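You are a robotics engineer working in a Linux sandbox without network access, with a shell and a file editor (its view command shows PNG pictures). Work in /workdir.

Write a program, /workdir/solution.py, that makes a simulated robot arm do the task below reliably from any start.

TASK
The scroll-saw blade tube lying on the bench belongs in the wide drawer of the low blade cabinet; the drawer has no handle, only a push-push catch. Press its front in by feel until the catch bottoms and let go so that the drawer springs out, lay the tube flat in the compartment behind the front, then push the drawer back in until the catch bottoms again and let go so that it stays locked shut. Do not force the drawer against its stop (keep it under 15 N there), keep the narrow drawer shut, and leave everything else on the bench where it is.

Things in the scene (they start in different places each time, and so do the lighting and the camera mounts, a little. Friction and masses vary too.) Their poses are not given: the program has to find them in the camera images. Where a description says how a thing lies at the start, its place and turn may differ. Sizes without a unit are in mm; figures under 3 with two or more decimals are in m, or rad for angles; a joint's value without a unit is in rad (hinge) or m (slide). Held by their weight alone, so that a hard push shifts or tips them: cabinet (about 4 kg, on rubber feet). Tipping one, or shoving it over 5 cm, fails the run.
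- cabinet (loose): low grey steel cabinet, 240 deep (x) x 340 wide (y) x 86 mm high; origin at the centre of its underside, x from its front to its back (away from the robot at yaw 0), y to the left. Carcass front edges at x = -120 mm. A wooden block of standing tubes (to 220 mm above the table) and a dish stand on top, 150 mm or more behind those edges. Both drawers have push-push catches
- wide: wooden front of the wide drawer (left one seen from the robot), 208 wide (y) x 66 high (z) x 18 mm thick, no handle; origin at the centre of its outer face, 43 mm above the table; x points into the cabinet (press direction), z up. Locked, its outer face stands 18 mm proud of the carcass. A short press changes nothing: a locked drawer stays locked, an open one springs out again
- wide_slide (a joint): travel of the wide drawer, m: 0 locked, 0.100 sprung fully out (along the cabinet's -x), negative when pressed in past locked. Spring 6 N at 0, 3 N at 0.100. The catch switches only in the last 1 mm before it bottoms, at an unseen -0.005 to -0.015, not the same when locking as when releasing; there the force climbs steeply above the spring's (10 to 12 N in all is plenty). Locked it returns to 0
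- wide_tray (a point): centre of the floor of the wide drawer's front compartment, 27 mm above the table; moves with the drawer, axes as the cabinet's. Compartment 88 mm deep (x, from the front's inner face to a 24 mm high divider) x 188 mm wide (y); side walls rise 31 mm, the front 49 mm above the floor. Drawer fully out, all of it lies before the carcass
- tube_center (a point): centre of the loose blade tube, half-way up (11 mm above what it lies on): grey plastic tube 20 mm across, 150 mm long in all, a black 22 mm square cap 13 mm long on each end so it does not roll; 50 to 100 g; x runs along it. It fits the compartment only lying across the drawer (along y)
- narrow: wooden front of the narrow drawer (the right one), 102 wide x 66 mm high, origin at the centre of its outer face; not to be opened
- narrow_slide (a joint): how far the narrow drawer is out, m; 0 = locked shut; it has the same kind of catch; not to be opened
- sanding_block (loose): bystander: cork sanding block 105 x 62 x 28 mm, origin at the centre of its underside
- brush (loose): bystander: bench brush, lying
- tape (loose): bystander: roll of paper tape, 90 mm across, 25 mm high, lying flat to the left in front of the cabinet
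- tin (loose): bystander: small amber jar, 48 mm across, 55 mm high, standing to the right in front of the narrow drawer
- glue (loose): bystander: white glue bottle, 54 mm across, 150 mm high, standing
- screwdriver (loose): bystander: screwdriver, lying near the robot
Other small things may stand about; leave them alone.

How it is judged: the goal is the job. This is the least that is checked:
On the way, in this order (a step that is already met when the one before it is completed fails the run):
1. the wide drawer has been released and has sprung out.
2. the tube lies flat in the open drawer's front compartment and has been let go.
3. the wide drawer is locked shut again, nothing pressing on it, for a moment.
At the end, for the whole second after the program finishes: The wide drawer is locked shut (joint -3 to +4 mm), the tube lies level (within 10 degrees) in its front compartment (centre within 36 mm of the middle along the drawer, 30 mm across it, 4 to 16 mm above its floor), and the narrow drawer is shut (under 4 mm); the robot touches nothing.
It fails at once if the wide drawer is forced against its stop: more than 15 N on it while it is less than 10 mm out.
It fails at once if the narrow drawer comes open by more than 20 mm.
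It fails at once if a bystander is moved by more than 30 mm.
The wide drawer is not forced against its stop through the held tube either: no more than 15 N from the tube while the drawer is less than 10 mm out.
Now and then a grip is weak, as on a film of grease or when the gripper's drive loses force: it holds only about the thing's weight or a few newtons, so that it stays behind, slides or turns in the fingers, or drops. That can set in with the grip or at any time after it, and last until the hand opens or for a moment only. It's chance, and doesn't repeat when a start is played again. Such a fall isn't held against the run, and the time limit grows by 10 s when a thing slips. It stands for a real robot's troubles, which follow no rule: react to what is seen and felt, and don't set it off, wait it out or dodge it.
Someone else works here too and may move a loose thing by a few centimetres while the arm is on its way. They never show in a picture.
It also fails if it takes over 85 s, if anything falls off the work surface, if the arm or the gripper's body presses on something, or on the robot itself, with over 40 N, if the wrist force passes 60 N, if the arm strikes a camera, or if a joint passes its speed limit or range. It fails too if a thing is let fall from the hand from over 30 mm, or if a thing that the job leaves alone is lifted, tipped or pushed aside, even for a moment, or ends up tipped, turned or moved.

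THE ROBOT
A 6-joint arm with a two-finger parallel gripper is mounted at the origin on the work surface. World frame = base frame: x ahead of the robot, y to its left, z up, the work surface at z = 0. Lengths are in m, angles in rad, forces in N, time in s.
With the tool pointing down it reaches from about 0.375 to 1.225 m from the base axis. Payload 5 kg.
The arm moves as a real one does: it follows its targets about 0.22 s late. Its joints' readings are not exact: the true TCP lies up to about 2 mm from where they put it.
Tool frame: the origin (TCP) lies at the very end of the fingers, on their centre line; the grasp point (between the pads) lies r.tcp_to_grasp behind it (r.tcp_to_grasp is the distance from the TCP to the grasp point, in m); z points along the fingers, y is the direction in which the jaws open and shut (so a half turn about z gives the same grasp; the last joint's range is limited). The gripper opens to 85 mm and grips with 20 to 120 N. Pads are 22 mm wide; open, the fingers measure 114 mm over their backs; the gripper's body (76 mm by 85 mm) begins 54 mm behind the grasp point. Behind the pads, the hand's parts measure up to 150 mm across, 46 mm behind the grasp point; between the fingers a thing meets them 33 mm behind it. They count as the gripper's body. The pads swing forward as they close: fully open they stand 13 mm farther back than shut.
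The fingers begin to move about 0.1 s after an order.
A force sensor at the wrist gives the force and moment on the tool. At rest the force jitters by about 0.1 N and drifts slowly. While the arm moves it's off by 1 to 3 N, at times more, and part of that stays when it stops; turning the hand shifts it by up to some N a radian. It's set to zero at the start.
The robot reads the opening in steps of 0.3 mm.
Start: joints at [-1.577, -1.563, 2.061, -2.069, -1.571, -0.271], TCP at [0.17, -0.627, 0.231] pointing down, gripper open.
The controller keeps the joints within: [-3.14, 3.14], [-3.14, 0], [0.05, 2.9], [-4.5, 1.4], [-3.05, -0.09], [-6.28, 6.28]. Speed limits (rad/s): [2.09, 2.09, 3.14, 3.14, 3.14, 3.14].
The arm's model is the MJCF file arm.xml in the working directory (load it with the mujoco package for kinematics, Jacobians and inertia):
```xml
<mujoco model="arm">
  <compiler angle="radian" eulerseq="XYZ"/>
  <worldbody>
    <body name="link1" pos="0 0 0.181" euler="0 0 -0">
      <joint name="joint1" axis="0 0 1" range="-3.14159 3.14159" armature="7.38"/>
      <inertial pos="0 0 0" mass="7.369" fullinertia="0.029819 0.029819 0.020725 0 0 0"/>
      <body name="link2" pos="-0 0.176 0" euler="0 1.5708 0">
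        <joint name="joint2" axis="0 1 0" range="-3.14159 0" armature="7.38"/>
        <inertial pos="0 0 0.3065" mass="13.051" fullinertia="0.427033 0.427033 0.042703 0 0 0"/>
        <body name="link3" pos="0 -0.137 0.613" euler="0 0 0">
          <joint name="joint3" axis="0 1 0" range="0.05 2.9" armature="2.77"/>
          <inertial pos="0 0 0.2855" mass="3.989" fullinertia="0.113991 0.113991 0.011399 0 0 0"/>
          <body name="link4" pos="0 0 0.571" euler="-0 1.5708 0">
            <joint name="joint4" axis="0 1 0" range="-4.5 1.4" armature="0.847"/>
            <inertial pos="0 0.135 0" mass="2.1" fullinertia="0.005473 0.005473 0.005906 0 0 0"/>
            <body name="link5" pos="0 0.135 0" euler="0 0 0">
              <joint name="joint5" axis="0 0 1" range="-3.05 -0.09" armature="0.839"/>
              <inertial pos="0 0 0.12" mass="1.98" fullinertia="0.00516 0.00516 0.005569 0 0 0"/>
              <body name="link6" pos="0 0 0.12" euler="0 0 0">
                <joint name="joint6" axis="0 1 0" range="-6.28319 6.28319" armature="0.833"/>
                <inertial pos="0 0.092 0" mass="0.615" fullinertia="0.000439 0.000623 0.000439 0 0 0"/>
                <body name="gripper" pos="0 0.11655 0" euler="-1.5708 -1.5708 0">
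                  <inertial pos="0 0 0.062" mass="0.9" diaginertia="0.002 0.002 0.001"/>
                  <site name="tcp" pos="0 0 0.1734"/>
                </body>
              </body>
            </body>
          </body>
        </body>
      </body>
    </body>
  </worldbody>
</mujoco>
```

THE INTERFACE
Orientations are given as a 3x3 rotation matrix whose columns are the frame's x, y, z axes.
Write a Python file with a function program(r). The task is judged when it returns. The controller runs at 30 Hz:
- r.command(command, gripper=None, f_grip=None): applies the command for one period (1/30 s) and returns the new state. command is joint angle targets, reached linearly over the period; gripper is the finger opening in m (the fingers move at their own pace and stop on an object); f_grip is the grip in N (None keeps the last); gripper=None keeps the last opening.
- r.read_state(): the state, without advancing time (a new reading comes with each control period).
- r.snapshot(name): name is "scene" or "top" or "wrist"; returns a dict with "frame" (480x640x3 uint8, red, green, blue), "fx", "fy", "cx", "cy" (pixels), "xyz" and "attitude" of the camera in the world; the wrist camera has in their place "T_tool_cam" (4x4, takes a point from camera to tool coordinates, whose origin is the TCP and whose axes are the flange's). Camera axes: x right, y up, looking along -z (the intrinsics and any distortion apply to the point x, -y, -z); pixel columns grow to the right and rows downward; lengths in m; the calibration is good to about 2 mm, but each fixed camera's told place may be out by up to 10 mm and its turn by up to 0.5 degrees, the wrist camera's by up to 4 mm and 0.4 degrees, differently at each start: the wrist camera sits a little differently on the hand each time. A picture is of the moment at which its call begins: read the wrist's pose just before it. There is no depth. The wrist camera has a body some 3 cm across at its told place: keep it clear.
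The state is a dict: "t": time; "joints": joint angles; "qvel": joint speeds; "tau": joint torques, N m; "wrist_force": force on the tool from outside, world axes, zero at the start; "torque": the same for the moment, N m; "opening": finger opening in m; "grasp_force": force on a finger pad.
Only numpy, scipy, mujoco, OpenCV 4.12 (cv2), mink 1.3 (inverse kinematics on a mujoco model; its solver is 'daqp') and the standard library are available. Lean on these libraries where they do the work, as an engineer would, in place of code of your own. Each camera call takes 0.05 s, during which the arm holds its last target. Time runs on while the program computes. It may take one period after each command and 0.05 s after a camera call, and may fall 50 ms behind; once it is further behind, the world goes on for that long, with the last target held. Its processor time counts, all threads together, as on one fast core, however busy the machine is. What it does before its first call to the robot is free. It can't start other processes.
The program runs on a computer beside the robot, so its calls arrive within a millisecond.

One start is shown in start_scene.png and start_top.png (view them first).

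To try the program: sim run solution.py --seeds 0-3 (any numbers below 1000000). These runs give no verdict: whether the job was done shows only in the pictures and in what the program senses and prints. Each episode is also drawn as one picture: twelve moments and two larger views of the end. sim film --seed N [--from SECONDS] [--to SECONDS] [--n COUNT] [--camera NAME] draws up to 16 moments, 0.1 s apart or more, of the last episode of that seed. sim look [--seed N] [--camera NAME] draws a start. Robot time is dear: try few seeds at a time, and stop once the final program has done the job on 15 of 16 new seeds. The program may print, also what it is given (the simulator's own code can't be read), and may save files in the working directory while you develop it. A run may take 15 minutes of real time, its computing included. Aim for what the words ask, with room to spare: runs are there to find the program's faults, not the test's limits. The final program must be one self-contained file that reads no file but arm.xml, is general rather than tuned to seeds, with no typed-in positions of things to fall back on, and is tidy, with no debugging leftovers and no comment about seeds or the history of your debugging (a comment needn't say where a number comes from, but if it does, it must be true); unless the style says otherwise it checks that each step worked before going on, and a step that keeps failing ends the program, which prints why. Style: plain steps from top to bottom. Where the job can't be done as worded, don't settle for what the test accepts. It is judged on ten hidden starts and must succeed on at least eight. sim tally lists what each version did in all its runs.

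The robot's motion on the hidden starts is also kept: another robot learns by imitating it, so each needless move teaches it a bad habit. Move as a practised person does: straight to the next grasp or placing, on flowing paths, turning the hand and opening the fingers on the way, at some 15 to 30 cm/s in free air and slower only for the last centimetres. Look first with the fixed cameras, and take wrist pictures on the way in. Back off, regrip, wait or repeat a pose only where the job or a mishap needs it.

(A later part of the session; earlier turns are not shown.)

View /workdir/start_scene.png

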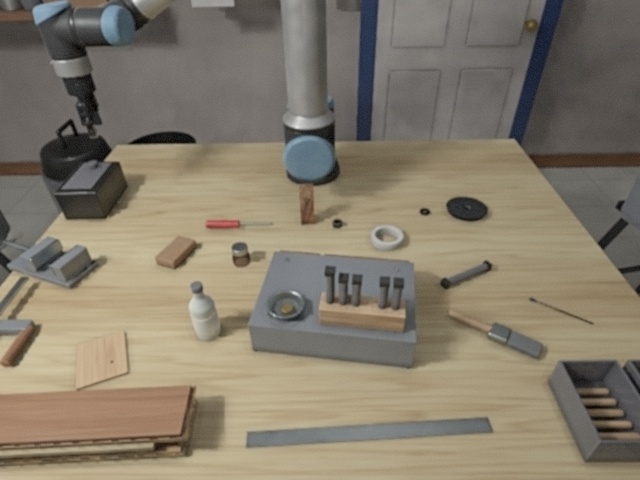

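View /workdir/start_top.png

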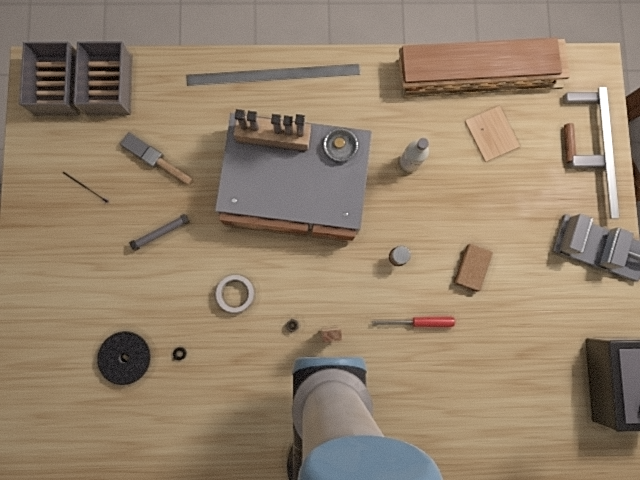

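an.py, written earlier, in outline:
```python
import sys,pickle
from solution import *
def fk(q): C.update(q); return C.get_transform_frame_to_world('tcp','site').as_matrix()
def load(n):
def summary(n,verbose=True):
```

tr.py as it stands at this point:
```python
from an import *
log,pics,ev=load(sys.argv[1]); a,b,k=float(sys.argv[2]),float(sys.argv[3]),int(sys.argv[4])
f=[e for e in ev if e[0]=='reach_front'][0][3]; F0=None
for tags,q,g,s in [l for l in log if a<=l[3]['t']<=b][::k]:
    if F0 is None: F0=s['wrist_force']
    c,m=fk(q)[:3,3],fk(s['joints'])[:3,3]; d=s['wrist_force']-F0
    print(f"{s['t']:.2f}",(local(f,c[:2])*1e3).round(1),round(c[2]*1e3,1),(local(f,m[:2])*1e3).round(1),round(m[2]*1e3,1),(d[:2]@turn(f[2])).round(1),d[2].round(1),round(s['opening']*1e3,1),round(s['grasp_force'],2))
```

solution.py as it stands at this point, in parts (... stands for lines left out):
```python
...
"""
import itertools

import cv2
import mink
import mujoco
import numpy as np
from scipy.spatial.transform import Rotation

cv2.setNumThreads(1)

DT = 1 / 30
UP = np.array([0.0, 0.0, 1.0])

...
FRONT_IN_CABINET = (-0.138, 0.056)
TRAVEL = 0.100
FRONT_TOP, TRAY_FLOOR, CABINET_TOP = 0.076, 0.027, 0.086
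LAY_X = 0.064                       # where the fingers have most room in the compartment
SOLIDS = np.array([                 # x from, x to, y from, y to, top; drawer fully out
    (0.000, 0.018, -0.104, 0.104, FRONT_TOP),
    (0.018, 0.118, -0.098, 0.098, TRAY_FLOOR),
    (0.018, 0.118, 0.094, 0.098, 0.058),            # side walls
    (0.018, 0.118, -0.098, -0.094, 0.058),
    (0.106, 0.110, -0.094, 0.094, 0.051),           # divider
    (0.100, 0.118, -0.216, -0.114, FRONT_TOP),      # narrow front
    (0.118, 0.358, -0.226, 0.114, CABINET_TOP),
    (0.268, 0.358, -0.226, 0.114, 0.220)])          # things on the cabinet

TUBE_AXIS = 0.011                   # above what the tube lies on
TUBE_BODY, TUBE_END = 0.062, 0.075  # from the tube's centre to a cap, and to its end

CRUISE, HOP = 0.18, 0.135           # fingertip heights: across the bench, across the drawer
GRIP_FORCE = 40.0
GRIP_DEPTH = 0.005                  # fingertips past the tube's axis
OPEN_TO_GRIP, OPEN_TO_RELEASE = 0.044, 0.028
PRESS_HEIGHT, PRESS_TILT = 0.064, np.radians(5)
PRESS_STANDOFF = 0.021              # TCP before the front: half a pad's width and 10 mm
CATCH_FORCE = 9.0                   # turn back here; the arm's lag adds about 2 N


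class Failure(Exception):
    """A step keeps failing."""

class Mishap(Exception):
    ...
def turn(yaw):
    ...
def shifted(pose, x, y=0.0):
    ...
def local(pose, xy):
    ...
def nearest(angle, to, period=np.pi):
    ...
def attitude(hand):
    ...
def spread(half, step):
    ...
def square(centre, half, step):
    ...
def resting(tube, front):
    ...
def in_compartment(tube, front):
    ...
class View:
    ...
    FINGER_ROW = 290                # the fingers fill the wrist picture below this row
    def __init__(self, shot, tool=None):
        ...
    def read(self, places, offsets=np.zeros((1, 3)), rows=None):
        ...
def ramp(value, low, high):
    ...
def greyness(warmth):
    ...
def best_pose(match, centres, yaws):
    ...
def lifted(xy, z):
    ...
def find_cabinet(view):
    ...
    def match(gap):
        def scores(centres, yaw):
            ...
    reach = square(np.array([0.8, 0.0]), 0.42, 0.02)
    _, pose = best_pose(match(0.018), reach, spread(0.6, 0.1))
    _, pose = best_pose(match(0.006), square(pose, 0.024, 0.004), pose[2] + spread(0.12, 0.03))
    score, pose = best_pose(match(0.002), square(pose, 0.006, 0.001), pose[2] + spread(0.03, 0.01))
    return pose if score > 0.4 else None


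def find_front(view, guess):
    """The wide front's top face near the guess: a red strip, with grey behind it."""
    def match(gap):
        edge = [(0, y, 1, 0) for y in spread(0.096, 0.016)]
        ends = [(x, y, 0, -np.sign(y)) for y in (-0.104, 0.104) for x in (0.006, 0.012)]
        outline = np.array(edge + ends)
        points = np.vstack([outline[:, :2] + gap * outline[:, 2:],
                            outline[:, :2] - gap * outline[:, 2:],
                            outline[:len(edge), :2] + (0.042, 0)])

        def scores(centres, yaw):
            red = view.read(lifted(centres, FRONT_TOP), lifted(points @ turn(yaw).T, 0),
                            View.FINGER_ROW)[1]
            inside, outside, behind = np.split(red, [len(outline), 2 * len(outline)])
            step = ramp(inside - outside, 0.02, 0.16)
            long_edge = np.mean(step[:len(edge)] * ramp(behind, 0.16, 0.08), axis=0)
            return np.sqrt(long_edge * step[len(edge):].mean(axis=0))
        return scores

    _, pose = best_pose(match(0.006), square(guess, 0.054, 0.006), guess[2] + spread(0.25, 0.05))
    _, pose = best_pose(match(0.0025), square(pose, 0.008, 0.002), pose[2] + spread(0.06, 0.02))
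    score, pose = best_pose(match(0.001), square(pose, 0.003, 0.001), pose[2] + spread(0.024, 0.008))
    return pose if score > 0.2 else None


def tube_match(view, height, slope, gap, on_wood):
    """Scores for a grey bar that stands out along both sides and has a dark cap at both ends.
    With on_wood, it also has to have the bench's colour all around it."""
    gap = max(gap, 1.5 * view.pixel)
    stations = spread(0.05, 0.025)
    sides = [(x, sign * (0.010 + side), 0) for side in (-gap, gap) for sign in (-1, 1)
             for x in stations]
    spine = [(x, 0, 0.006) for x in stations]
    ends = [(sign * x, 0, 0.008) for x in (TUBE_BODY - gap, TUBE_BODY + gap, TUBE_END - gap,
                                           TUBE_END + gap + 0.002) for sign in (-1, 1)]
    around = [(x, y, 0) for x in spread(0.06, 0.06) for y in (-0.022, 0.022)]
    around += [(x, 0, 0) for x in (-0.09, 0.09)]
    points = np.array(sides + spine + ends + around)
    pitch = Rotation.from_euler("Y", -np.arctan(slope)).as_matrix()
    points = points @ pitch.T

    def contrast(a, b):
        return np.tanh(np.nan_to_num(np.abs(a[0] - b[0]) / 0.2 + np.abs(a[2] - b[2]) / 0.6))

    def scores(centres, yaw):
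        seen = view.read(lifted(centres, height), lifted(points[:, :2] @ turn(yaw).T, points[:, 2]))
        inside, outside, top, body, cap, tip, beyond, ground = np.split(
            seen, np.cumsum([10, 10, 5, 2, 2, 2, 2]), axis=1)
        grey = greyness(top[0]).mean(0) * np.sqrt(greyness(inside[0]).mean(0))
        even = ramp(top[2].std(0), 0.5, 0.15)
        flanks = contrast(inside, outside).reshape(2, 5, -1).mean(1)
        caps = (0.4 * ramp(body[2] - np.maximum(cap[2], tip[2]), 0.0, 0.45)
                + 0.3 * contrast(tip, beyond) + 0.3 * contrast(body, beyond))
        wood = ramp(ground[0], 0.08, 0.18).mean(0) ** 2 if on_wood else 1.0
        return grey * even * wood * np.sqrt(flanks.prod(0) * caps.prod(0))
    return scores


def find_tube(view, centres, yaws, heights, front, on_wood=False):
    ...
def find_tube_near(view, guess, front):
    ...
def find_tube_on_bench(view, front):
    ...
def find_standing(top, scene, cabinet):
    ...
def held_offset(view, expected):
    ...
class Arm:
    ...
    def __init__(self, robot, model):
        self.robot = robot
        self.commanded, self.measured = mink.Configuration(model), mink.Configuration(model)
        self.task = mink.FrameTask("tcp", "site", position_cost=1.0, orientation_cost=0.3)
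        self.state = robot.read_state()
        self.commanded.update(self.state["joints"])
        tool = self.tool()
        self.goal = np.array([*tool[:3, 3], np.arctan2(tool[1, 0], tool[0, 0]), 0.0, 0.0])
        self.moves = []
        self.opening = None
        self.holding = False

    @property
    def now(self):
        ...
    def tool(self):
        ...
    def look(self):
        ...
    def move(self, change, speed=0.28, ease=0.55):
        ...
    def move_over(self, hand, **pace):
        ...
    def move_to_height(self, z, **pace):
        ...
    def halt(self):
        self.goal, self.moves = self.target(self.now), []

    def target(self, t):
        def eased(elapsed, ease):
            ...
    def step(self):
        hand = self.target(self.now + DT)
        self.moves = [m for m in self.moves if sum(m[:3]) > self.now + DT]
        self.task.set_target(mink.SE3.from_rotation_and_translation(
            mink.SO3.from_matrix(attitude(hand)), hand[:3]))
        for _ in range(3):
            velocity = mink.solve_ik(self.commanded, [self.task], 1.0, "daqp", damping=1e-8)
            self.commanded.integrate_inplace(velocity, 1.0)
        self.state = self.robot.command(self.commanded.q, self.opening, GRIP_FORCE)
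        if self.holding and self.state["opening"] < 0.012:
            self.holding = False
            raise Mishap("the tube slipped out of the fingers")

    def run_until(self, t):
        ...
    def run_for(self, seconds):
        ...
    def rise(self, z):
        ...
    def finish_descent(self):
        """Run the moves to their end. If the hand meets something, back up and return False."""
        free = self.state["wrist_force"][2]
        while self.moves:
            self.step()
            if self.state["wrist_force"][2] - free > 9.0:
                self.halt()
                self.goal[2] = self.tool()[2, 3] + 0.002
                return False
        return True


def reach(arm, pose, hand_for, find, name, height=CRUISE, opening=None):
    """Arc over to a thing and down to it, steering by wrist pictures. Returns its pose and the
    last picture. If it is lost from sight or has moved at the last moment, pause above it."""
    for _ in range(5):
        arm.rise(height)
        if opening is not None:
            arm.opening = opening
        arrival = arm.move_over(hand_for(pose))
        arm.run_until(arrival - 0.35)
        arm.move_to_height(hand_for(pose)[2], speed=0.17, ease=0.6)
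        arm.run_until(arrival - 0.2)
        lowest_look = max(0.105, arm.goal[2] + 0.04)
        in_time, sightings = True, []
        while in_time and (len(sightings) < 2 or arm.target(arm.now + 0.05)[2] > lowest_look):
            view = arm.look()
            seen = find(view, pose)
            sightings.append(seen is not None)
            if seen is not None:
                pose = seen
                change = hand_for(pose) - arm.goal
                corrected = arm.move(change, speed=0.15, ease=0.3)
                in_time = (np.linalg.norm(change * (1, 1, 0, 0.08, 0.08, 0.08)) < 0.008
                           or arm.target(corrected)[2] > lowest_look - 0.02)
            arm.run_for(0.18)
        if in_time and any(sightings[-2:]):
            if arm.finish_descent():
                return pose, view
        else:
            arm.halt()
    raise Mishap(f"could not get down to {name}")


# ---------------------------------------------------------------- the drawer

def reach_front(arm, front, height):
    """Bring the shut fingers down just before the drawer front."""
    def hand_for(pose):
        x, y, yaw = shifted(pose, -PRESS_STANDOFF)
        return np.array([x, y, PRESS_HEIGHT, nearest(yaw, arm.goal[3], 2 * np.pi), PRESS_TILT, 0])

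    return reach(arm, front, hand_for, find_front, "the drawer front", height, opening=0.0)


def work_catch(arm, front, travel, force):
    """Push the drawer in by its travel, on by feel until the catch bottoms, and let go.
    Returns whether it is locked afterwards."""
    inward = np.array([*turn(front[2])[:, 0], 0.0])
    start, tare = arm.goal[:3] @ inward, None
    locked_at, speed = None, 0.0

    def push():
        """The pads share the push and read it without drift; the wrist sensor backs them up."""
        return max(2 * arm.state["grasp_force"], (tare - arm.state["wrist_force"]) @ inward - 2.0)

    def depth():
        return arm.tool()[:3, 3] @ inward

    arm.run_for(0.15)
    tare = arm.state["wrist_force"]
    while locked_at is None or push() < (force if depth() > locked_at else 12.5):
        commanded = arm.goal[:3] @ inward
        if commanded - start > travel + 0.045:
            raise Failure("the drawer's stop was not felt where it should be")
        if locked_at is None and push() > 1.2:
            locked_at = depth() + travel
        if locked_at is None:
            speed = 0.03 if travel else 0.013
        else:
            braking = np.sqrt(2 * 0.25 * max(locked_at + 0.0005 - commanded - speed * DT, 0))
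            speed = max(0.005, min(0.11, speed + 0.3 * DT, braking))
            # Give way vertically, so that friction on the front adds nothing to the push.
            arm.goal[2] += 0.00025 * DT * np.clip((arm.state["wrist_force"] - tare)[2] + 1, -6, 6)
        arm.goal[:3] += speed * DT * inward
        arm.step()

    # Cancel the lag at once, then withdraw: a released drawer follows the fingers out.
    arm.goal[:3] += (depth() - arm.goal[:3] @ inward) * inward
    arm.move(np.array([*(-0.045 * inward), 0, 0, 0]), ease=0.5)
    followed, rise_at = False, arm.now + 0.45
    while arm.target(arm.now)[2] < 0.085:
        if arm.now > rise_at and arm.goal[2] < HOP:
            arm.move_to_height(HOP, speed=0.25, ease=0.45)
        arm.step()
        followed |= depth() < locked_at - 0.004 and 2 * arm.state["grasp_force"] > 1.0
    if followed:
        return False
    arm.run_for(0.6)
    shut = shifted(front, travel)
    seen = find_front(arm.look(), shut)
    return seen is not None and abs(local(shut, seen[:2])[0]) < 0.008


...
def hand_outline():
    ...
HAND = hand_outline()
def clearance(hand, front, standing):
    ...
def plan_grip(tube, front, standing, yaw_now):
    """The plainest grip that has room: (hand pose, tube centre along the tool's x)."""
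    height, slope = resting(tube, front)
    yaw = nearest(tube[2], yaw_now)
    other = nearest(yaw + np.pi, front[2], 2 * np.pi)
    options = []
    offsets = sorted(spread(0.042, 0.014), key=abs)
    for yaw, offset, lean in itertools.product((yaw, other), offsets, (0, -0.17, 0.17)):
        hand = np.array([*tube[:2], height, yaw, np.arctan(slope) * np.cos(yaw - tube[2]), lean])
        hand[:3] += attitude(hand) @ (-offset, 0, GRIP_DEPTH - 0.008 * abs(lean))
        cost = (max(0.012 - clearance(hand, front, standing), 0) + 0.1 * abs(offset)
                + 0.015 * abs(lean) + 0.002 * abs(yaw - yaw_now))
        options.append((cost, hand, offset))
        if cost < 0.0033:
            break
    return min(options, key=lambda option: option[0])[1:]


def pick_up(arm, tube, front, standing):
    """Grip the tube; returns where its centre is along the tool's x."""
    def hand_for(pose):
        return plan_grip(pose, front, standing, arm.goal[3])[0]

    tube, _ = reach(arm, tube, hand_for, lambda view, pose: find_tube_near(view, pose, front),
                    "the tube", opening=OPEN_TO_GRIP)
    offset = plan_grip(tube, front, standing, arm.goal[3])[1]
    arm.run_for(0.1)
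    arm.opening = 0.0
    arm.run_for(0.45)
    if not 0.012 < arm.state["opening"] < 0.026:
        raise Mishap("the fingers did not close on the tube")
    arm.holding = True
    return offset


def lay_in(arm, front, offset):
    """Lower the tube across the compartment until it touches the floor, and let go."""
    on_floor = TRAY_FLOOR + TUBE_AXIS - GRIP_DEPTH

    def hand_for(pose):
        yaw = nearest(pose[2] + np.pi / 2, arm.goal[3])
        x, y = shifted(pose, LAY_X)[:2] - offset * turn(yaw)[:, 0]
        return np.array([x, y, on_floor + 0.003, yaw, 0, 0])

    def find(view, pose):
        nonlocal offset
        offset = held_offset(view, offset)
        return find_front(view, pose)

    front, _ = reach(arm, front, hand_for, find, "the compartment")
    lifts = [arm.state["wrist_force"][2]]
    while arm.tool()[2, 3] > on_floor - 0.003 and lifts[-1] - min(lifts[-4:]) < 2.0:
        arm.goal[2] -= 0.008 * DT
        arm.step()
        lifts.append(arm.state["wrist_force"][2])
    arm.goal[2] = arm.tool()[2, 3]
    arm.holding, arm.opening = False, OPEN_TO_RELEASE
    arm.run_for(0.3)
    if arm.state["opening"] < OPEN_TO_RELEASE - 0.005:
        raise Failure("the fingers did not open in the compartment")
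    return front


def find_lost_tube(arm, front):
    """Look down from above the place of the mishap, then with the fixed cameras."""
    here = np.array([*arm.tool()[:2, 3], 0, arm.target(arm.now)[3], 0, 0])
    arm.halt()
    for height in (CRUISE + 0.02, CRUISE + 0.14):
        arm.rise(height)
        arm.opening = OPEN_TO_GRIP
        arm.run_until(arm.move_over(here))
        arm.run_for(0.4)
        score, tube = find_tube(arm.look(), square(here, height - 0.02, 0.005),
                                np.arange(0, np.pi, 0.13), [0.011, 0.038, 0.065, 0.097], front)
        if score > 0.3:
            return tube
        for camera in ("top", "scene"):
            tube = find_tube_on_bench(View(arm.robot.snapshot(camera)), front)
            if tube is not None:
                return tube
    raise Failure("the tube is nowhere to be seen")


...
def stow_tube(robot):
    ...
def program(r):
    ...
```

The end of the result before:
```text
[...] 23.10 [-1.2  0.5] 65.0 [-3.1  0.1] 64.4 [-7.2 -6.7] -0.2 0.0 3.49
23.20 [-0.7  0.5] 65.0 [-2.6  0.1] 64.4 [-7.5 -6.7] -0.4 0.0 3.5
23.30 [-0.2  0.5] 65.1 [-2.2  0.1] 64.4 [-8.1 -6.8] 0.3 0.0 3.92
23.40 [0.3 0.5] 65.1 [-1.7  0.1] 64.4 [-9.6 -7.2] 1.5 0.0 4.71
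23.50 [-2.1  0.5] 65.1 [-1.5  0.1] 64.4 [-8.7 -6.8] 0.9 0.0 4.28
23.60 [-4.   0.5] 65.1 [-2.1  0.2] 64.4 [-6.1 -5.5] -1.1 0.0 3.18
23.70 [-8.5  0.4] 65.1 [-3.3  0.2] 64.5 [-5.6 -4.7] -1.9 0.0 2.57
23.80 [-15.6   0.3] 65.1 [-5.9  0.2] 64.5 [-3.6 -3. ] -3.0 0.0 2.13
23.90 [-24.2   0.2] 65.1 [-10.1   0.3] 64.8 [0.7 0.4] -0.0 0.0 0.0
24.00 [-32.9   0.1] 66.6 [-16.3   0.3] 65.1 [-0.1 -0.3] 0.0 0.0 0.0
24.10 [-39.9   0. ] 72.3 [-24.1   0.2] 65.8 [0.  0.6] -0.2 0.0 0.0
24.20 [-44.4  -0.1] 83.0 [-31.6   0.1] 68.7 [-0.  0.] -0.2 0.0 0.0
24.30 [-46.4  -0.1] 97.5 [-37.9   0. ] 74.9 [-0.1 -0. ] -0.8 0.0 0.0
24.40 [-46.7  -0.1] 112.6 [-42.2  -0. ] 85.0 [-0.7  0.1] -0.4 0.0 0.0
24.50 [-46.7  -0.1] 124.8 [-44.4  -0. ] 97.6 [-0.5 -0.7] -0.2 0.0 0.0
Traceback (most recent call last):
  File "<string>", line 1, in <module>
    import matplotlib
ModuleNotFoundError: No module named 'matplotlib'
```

```bash
cd /workdir; python - <<'E'
s=open('solution.py').read()
def rep(a,b):
    global s
    assert s.count(a)==1,(s.count(a),a); s=s.replace(a,b)
a=s.index('def find_front'); b=s.index('def tube_match')
s=s[:a]+'''def find_front(view, guess):
    """The wide front's top face near the guess: a red strip, with grey behind it."""
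    edge = [(0, y, 1, 0) for y in spread(0.096, 0.012)]
    ends = [(x, y, 0, -np.sign(y)) for y in (-0.104, 0.104) for x in (0.006, 0.012)]
    points, inward = np.hsplit(np.array(edge + ends), 2)

    def redness(centres, yaw, offsets):
        return view.read(lifted(centres, FRONT_TOP), lifted(offsets @ turn(yaw).T, 0),
                         View.FINGER_ROW)[1]

    def match(gap):
        def scores(centres, yaw):
            inside, outside = (redness(centres, yaw, points + d * inward) for d in (gap, -gap))
            behind = redness(centres, yaw, points[:len(edge)] + (0.042, 0))
            step = ramp(inside - outside, 0.02, 0.16)
            long_edge = np.mean(step[:len(edge)] * ramp(behind, 0.16, 0.08), axis=0)
            return np.sqrt(long_edge * step[len(edge):].mean(axis=0))
        return scores

    _, pose = best_pose(match(0.006), square(guess, 0.054, 0.006), guess[2] + spread(0.25, 0.05))
    score, pose = best_pose(match(0.0025), square(pose, 0.008, 0.002), pose[2] + spread(0.06, 0.02))
    if score < 0.2:
        return None

    # Fit the outline to where the redness rises fastest across it.
    across = spread(0.005, 0.0005)
    profiles = np.hstack([redness(pose[None, :2], pose[2], points + d * inward) for d in across])
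    rise = np.nan_to_num(profiles[:, 2:] - profiles[:, :-2]).clip(0)
    clear = np.isfinite(profiles).all(axis=1) & (profiles[:, -1] - profiles[:, 0] > 0.06)
    found = (rise[clear] ** 4 @ across[1:-1]) / np.sum(rise[clear] ** 4, axis=1)
    lever = points[:, 0] * inward[:, 1] - points[:, 1] * inward[:, 0]
    effect = np.column_stack([inward, lever])[clear]
    if np.linalg.matrix_rank(effect) < 3:
        return None
    change = least_squares(lambda c: effect @ c - found, np.zeros(3), lambda c: effect,
                           loss="cauchy", f_scale=0.0005, max_nfev=15).x
    return shifted(pose, *change[:2]) + (0, 0, change[2])


'''+s[b:]
rep("from scipy.spatial","from scipy.optimize import least_squares\nfrom scipy.spatial")
rep("OPEN_TO_GRIP, OPEN_TO_RELEASE = 0.044, 0.028","OPEN_TO_GRIP, SHUT_ON_TUBE, OPEN_TO_RELEASE = 0.044, 0.013, 0.028")
rep("PRESS_STANDOFF = 0.021              # TCP before the front: half a pad's width and 10 mm","PRESS_STANDOFF = 0.020              # TCP before the front: half a pad's width and 9 mm")
rep('''        self.holding = False

''','''        self.holding = False
        self.last_felt = 0.0

''')
rep('''        if self.holding and self.state["opening"] < 0.012:
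            self.holding = False
            raise''','''        if self.state["grasp_force"] > 0.05:
            self.last_felt = self.now
        elif self.holding and (self.state["opening"] < SHUT_ON_TUBE + 0.003
                               or self.now - self.last_felt > 0.3):
            self.holding, self.opening = False, OPEN_TO_RELEASE
            raise''')
rep('''        self.goal, self.moves = self.target(self.now), []
''','''        """Drop the moves under way, and go no lower than the hand is now."""
        self.goal, self.moves = self.target(self.now), []
        self.goal[2] = max(self.goal[2], self.tool()[2, 3])
''')
rep('''                self.goal[2] = self.tool()[2, 3] + 0.002
''','''                self.goal[2] += 0.002
''')
rep('''    start, tare = arm.goal[:3] @ inward, None
''','''    start, tare = arm.goal[:3] @ inward, arm.state["wrist_force"]
''')
rep('''    arm.run_for(0.15)
    tare = arm.state["wrist_force"]
''','')
rep('''            speed = 0.03 if travel else 0.013
''','''            speed = 0.03 if travel else 0.013
            tare = 0.85 * tare + 0.15 * arm.state["wrist_force"]
''')
rep('''            # Give way vertically, so that friction on the front adds nothing to the push.
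            arm.goal[2] += 0.00025 * DT * np.clip((arm.state["wrist_force"] - tare)[2] + 1, -6, 6)
''','''            # Give way along the face, so that friction there adds nothing to the push.
            drag = arm.state["wrist_force"] - tare + UP
            arm.goal[:3] += 0.0003 * DT * np.clip(drag - (drag @ inward) * inward, -6, 6)
''')
rep("max(0.012 - clearance(hand, front, standing), 0) + 0.1 * abs(offset)","max(0.010 - clearance(hand, front, standing), 0) + 0.12 * abs(offset)")
rep('''    arm.run_for(0.1)
    arm.opening = 0.0
    arm.run_for(0.45)
    if not 0.012 < arm.state["opening"] < 0.026:
        raise Mishap("the fingers did not close on the tube")
    arm.holding = True
    return offset
''','''    arm.run_for(0.1)
    for _ in range(2):
        arm.opening = SHUT_ON_TUBE
        arm.run_for(0.4)
        if arm.state["opening"] < SHUT_ON_TUBE + 0.002:
            break
        if arm.state["opening"] < 0.026 and arm.state["grasp_force"] > GRIP_FORCE / 4:
            arm.holding = True
            return offset
        print("the grip feels weak")
        arm.opening = OPEN_TO_RELEASE
        arm.run_for(0.3)
    arm.opening = OPEN_TO_RELEASE
    raise Mishap("the fingers got no hold of the tube")
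''')
rep('''    arm.goal[2] = arm.tool()[2, 3]
    arm.holding''','''    arm.goal[2] = arm.tool()[2, 3] + 0.0005
    arm.holding''')
rep("arm.goal[2] -= 0.008 * DT","arm.goal[2] -= 0.007 * DT")
rep('''    for _ in range(5):
        arm.rise(height)''','''    for attempt in range(4):
        arm.rise(height)''')
rep('''        else:
            arm.halt()
    raise''','''        else:
            arm.halt()
            if attempt > 0 and not any(sightings):
                raise Mishap(f"{name} is not where it was")
    raise''')
open('solution.py','w').write(s)
E
cat > t6.py <<'E'
from an import *
import time
log,pics,ev=load(sys.argv[1])
E=[e for e in ev if e[0]=='find_front']
for e in E:
    p=min(pics,key=lambda p:abs(p[1]+.05-e[1])); v=View(p[4],fk(p[2])); t=time.time(); print(e[1],e[3],find_front(v,e[3]+(.02,-.03,.1)),round(time.time()-t,3))
E
python t6.py $(ls -t data/run_*|head -1)
cat solution.py wrap.py > dev.py; rm -rf old; mkdir old; mv data/run_* old; sim run dev.py --seeds 1-6; python an.py q data/run_*
```

```text
3.55 [ 0.5833  0.1222 -0.1457] [ 0.5832  0.1225 -0.138 ] 0.02
3.8 [ 0.5833  0.1223 -0.1462] [ 0.5833  0.1221 -0.1381] 0.01
4.05 [ 0.5832  0.1222 -0.1477] [ 0.5833  0.122  -0.1375] 0.01
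4.3 [ 0.5831  0.1221 -0.1477] [ 0.5831  0.1218 -0.1372] 0.01
14.6333 [ 0.4868  0.1359 -0.1415] [ 0.4869  0.1359 -0.1383] 0.011
14.8833 [ 0.4864  0.1347 -0.148 ] [ 0.4866  0.1345 -0.1389] 0.01
15.1333 [ 0.4871  0.1341 -0.1165] [ 0.4865  0.1345 -0.1391] 0.01
18.5833 [ 0.4842  0.1357 -0.1374] [ 0.4843  0.1357 -0.1373] 0.01
18.8333 [ 0.4842  0.136  -0.1346] [ 0.4842  0.136  -0.1372] 0.01
24.8833 [ 0.5832  0.122  -0.1375] [ 0.5832  0.1218 -0.1371] 0.009
seed 1: ran (27.1 s, 0.05 s of it while the program computed)
  peaks (forces smoothed over 0.04 s; joint_speed as a share of its limit): {'wrist_N': 10.16, 'joint_speed': 0.46}
  printed:
    done: the tube is in the drawer and the drawer is locked
    data/run_2911847972.pkl
seed 2: ran (27.18 s)
  peaks (forces smoothed over 0.04 s; joint_speed as a share of its limit): {'wrist_N': 10.43, 'joint_speed': 0.5}; upsets: ['tube was moved 19 mm at 10.6 s']
  printed:
    done: the tube is in the drawer and the drawer is locked
    data/run_8412214316.pkl
seed 3: ran (26.97 s, 0.05 s of it while the program computed)
  peaks (forces smoothed over 0.04 s; joint_speed as a share of its limit): {'wrist_N': 10.37, 'joint_speed': 0.47}
  printed:
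    done: the tube is in the drawer and the drawer is locked
    data/run_3187998140.pkl
seed 4: ran (26.9 s, 0.05 s of it while the program computed)
  peaks (forces smoothed over 0.04 s; joint_speed as a share of its limit): {'wrist_N': 11.82, 'joint_speed': 0.6}
  printed:
    done: the tube is in the drawer and the drawer is locked
    data/run_3811154415.pkl
seed 5: ran (26.68 s)
  peaks (forces smoothed over 0.04 s; joint_speed as a share of its limit): {'wrist_N': 10.63, 'joint_speed': 0.49}
  printed:
    done: the tube is in the drawer and the drawer is locked
    data/run_7643346537.pkl
seed 6: ran (25.65 s)
  peaks (forces smoothed over 0.04 s; joint_speed as a share of its limit): {'wrist_N': 12.65, 'joint_speed': 0.46}
  printed:
    done: the tube is in the drawer and the drawer is locked
    data/run_6456986938.pkl
seed 1 drawn, picture: /workdir/pics/film_24_1.png
seed 2 drawn, picture: /workdir/pics/film_24_2.png
seed 3 drawn, picture: /workdir/pics/film_24_3.png
seed 4 drawn, picture: /workdir/pics/film_24_4.png
seed 5 drawn, picture: /workdir/pics/film_24_5.png
seed 6 drawn, picture: /workdir/pics/film_24_6.png
6 run
data/run_2911847972.pkl
  catch 4.9-9.0 -> False padpeak 10.6 at 8.2 wrist there [-9.7 -1.1  1.5] max|F| 9.9
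  pick_up 9.0-12.6 0.0 maxdF [2.3 1.4 6.7] zmin 0.0063
  lay_in 12.6-17.0 [0.4866 0.064  0.1398] maxdF [ 1.7  1.1 11.4] zmin 0.0331
  catch 19.9-25.8 -> True padpeak 10.0 at 24.4 wrist there [-9.4 -1.8  1.5] max|F| 9.7
data/run_3187998140.pkl
  catch 4.8-9.1 -> False padpeak 10.8 at 8.3 wrist there [-10.1  -0.6   1.9] max|F| 10.4
  pick_up 9.1-12.6 0.0 maxdF [2.1 1.1 5.1] zmin 0.0062
  lay_in 12.6-16.9 [0.4548 0.0707 0.0284] maxdF [ 3.2  1.1 10.8] zmin 0.0331
  catch 19.9-25.7 -> True padpeak 9.9 at 24.2 wrist there [-9.6 -0.9  0.7] max|F| 9.8
data/run_3811154415.pkl
  catch 5.3-8.8 -> False padpeak 10.4 at 8.1 wrist there [-10.1   1.1   1.5] max|F| 10.2
  pick_up 8.8-12.9 -0.028 maxdF [4.6 1.5 9.5] zmin 0.0077
  lay_in 12.9-16.4 [ 0.4654  0.2493 -0.1044] maxdF [ 3.1  1.2 13.5] zmin 0.0362
  catch 19.2-25.6 -> True padpeak 9.9 at 24.2 wrist there [-9.3  1.3  1.2] max|F| 9.6
data/run_6456986938.pkl
  catch 4.5-8.8 -> False padpeak 10.6 at 8.0 wrist there [-10.    0.6   1.4] max|F| 10.1
  pick_up 8.8-12.2 0.0 maxdF [ 3.5  2.3 10.2] zmin 0.0077
  lay_in 12.2-16.0 [ 0.3999  0.0383 -0.0307] maxdF [ 2.8  1.6 14.7] zmin 0.0358
  catch 18.9-24.4 -> True padpeak 10.1 at 22.9 wrist there [-10.   -0.2   1.5] max|F| 10.3
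data/run_7643346537.pkl
  catch 4.8-8.0 -> False padpeak 11.0 at 7.2 wrist there [-10.3   0.2   1.9] max|F| 10.5
  pick_up 8.0-12.1 0.0 maxdF [1.9 1.5 6.6] zmin 0.0062
  lay_in 12.1-17.0 [ 0.4573  0.113  -0.0639] maxdF [ 1.7  1.3 14. ] zmin 0.0332
  catch 19.9-25.4 -> True padpeak 10.3 at 24.0 wrist there [-9.7  0.2  1.7] max|F| 10.1
data/run_8412214316.pkl
  catch 4.9-9.2 -> False padpeak 10.8 at 8.5 wrist there [-10.    1.    2.8] max|F| 10.5
  pick_up 9.2-12.8 0.0 maxdF [2.2 2.2 8.1] zmin 0.0063
  lay_in 12.8-17.0 [ 0.3889  0.1616 -0.1226] maxdF [ 2.8  1.5 11.1] zmin 0.0330
  catch 19.9-25.9 -> True padpeak 10.3 at 24.5 wrist there [-9.7  1.   1.4] max|F| 10.1
```

View /workdir/pics/film_24_6.png

```bash
cd /workdir; python an.py v data/run_6456986938.pkl; cp m.png m2.png;  python an.py v data/run_8412214316.pkl; python tr.py data/run_6456986938.pkl 11.5 12.6 2;python tr.py data/run_6456986938.pkl 15.1 16.5 2
```

View /workdir/m2.png

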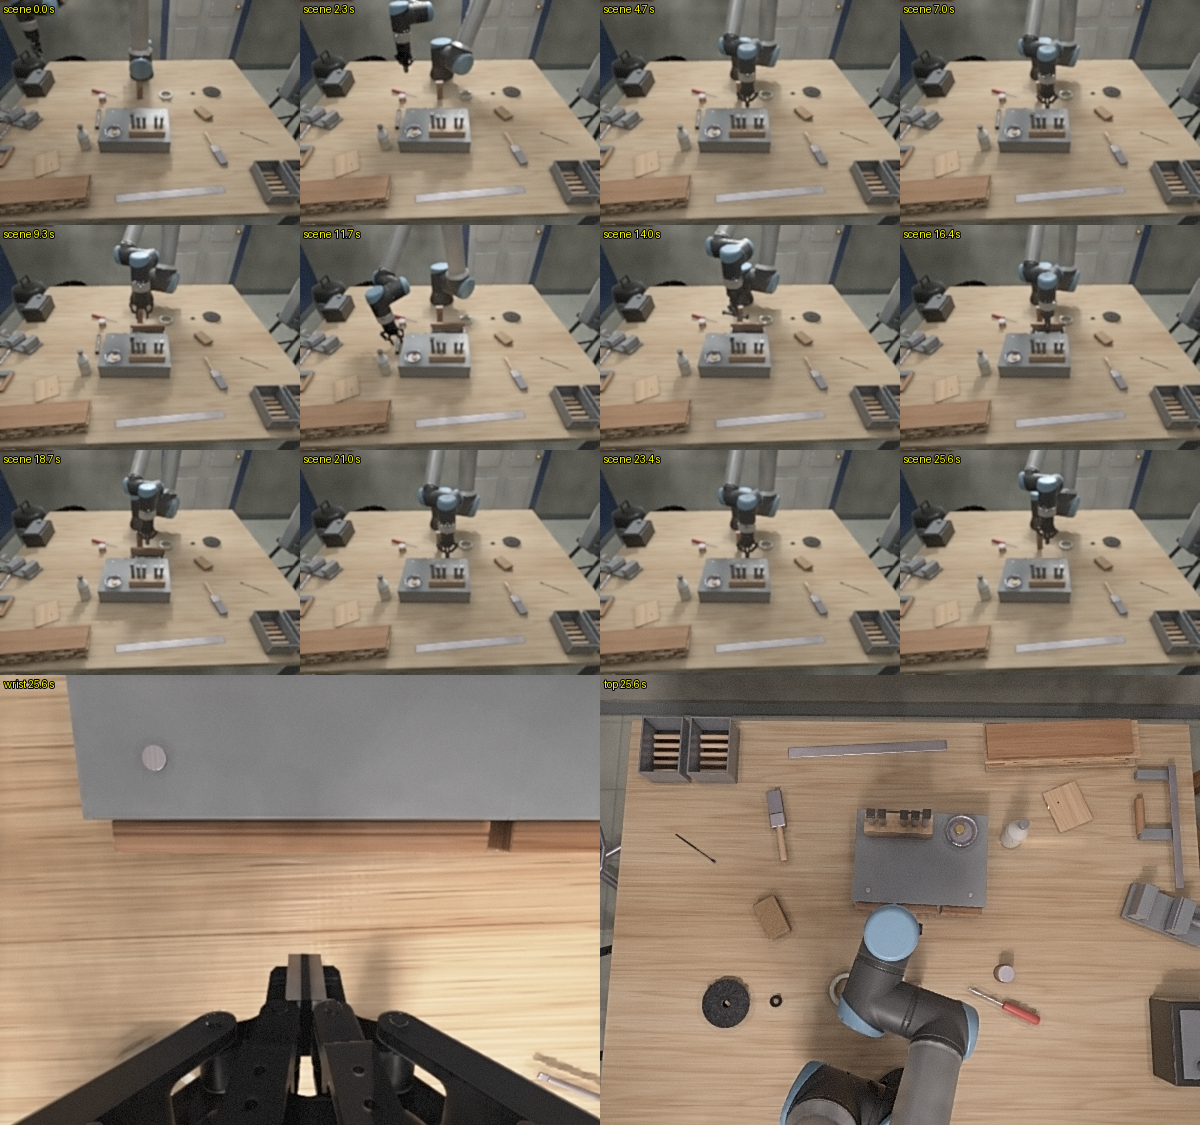

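```text
data/run_6456986938.pkl
     find_cabinet 0.00-0.00 [ 0.6314 -0.0307 -0.0325]
     find_tube 0.00-0.00 (np.float32(0.6399224), array([ 0.5126, -0.2537,  0.0948]))
     find_front 3.12-3.12 [ 0.4976  0.0342 -0.0149]
     find_front 3.37-3.37 [ 0.4982  0.0341 -0.0268]
     find_front 3.62-3.62 [ 0.4988  0.034  -0.0255]
     find_front 3.87-3.87 [ 0.4985  0.034  -0.0317]
     reach_front 0.10-4.50 [ 0.4985  0.034  -0.0317]
  catch 4.5-8.8 -> False padpeak 10.6 at 8.0 wrist there [-10.    0.6   1.4] max|F| 10.1
     find_tube 10.22-10.22 (np.float32(0.70563245), array([ 0.5149, -0.2516,  0.0945]))
     find_tube 10.47-10.47 (np.float32(0.8171495), array([ 0.5138, -0.2513,  0.0874]))
     find_tube 10.72-10.72 (np.float32(0.78576624), array([ 0.5139, -0.2512,  0.0898]))
  pick_up 8.8-12.2 0.0 maxdF [ 3.5  2.3 10.2] zmin 0.0077
     held_offset 14.17-14.17 0.0
     find_front 14.17-14.17 [ 0.3997  0.0381 -0.0306]
     held_offset 14.42-14.42 0.0
     find_front 14.42-14.42 [ 0.3997  0.0383 -0.0346]
     held_offset 14.67-14.67 0.0
     find_front 14.67-14.67 [ 0.3999  0.0383 -0.0307]
  lay_in 12.2-16.0 [ 0.3999  0.0383 -0.0307] maxdF [ 2.8  1.6 14.7] zmin 0.0358
     find_front 17.88-17.88 [ 0.3989  0.0374 -0.0276]
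     find_front 18.13-18.13 [ 0.3987  0.0375 -0.0303]
     reach_front 16.00-18.90 [ 0.3987  0.0375 -0.0303]
     find_tube 18.90-18.90 (np.float32(0.8886335), array([0.4655, 0.0364, 1.5435]))
     find_front 24.35-24.35 [ 0.4986  0.0341 -0.0249]
  catch 18.9-24.4 -> True padpeak 10.1 at 22.9 wrist there [-10.   -0.2   1.5] max|F| 10.3
data/run_8412214316.pkl
     find_cabinet 0.00-0.00 [ 0.6262  0.0791 -0.1263]
     find_tube 0.00-0.00 (np.float32(0.4611348), array([0.4812, 0.4778, 1.2441]))
     find_front 3.52-3.52 [ 0.4851  0.1517 -0.1204]
     find_front 3.77-3.77 [ 0.485   0.1509 -0.1202]
     find_front 4.02-4.02 [ 0.4847  0.1505 -0.1207]
     find_front 4.27-4.27 [ 0.4847  0.1503 -0.1206]
     reach_front 0.10-4.90 [ 0.4847  0.1503 -0.1206]
  catch 4.9-9.2 -> False padpeak 10.8 at 8.5 wrist there [-10.    1.    2.8] max|F| 10.5
     find_tube 10.82-10.82 (np.float32(0.8103265), array([0.4878, 0.4625, 1.2476]))
     find_tube 11.07-11.07 (np.float32(0.8276687), array([0.488 , 0.4618, 1.2461]))
     find_tube 11.32-11.32 (np.float32(0.85073626), array([0.4881, 0.4614, 1.2442]))
  pick_up 9.2-12.8 0.0 maxdF [2.2 2.2 8.1] zmin 0.0063
     held_offset 14.83-14.83 0.0
     find_front 14.83-14.83 [ 0.3873  0.163  -0.1405]
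     held_offset 15.08-15.08 0.0
     find_front 15.08-15.08 [ 0.389   0.1615 -0.1212]
     held_offset 15.33-15.33 0.0
     find_front 15.33-15.33 [ 0.3889  0.1616 -0.1226]
  lay_in 12.8-17.0 [ 0.3889  0.1616 -0.1226] maxdF [ 2.8  1.5 11.1] zmin 0.0330
     find_front 18.88-18.88 [ 0.3857  0.1637 -0.1267]
     find_front 19.13-19.13 [ 0.3857  0.1643 -0.1236]
     reach_front 17.00-19.90 [ 0.3857  0.1643 -0.1236]
     find_tube 19.90-19.90 (np.float32(0.8813889), array([0.4513, 0.1559, 1.4482]))
     find_front 25.88-25.88 [ 0.4846  0.151  -0.1197]
  catch 19.9-25.9 -> True padpeak 10.3 at 24.5 wrist there [-9.7  1.   1.4] max|F| 10.1
11.52 [  24.3 -283.9] 8.4 [  24.4 -284.1] 23.7 [0. 0.] 0.0 44.1 0.0
11.58 [  24.3 -283.9] 7.5 [  24.3 -284. ] 18.2 [-0.1 -0.8] -0.5 44.1 0.0
11.65 [  24.3 -283.9] 7.4 [  24.3 -283.9] 14.1 [-0.3 -0.7] -0.6 44.1 0.0
11.72 [  24.3 -283.9] 7.4 [  24.2 -283.9] 11.4 [0.1 0.1] 0.0 44.1 0.0
11.78 [  24.3 -283.9] 7.4 [  24.2 -283.9] 9.7 [-0.2 -0.1] 0.0 44.1 0.0
11.85 [  24.3 -283.9] 7.4 [  24.2 -283.9] 8.7 [-0.1 -0.1] -0.1 44.1 0.0
11.92 [  24.3 -283.9] 7.4 [  24.2 -283.9] 8.1 [-0.4 -0.2] -0.2 35.8 0.0
11.98 [  24.3 -283.9] 7.4 [  24.3 -283.9] 7.8 [-0.8 -0.2] -0.2 25.8 0.0
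12.05 [  24.3 -283.9] 7.4 [  24.3 -284. ] 7.8 [-3.1  1.1] 8.7 18.4 38.88
12.12 [  24.3 -283.9] 7.4 [  24.4 -284.1] 7.8 [-3.9  1.4] 10.1 18.4 38.97
12.18 [  24.3 -283.9] 7.5 [  24.5 -284.1] 7.8 [-4.   1.5] 10.9 18.4 39.05
12.25 [  24.3 -283.9] 8.5 [  24.5 -284.1] 7.8 [-3.9  1.3] 10.3 18.4 39.03
12.32 [  24.3 -283.9] 12.1 [  24.4 -284.1] 7.9 [-0.4 -0.5] -0.5 18.4 39.04
12.38 [  24.3 -283.9] 19.0 [  24.2 -283.9] 8.6 [-0.7 -0.5] -1.1 18.4 39.06
12.45 [  24.3 -283.9] 29.6 [  24.1 -283.8] 10.9 [-0.6  0. ] -1.7 18.4 39.06
12.52 [  24.3 -283.9] 43.5 [  24.1 -283.8] 15.6 [ 0.1 -0.3] -2.7 18.4 39.06
12.58 [  24.3 -283.9] 59.5 [  24.1 -283.8] 23.0 [-0.2 -0.8] -2.4 18.4 39.06
15.10 [-34.7   1.2] 48.3 [-34.2   0.9] 77.7 [0. 0.] 0.0 18.4 39.07
15.17 [-34.7   1.2] 42.8 [-34.2   1. ] 67.9 [-0.5 -0.2] -0.2 18.4 39.07
15.23 [-34.7   1.2] 39.0 [-34.3   1.1] 59.2 [ 0.  -0.4] -0.2 18.4 39.07
15.30 [-34.7   1.2] 36.9 [-34.4   1.1] 52.1 [-0.4 -1.1] -0.2 18.4 39.07
15.37 [-34.7   1.2] 36.1 [-34.6   1.2] 46.5 [-0.2 -0.3] 0.0 18.4 39.07
15.43 [-34.7   1.2] 36.0 [-34.7   1.2] 42.5 [-0.3 -0. ] -0.6 18.4 39.07
15.50 [-34.7   1.2] 35.5 [-34.7   1.2] 39.8 [-0.5 -0.8] -0.1 18.4 39.07
15.57 [-34.7   1.2] 35.1 [-34.7   1.2] 38.1 [-0.9 -0.2] -0.1 18.4 39.07
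15.63 [-34.7   1.2] 34.6 [-34.7   1.3] 37.0 [-0.2 -0.5] 0.2 18.4 39.07
15.70 [-34.7   1.2] 34.1 [-34.7   1.2] 36.1 [-2.1  0.7] 7.4 18.4 39.81
15.77 [-34.7   1.2] 36.6 [-34.3   1.2] 35.8 [-3.2  0.9] 15.1 18.4 40.59
15.83 [-34.7   1.2] 36.6 [-34.3   1.1] 35.9 [-0.1 -0.7] 0.7 21.9 0.0
15.90 [-34.7   1.2] 36.6 [-34.6   1.2] 35.9 [-0.2 -0.2] 0.4 27.8 0.0
15.97 [-34.7   1.2] 36.6 [-34.7   1.2] 36.2 [-0.3 -0.4] 0.9 28.1 0.0
16.03 [-34.7   1.2] 36.7 [-34.7   1.2] 36.4 [-0.1 -0.4] 0.8 28.1 0.0
16.10 [-34.7   1.2] 37.6 [-34.7   1.2] 36.5 [-0.5 -0.3] 0.7 28.1 0.0
16.17 [-34.7   1.2] 40.7 [-34.7   1.3] 36.7 [-0.5 -0.5] 0.6 28.1 0.0
16.23 [-34.7   1.2] 46.8 [-34.7   1.3] 37.6 [-0.3 -0.8] 0.8 28.1 0.0
16.30 [-34.7   1.2] 56.1 [-34.8   1.3] 39.7 [-0.7 -1.5] 0.0 28.1 0.0
16.37 [-34.7   1.2] 68.2 [-34.8   1.3] 43.8 [-0.3 -0.8] -0.0 28.1 0.0
16.43 [-34.7   1.2] 82.2 [-34.7   1.2] 50.2 [ 0.1 -0.2] -0.2 28.1 0.0
16.50 [-34.7   1.2] 96.6 [-34.6   1.2] 59.1 [-0.5  0.1] -0.4 28.1 0.0
```

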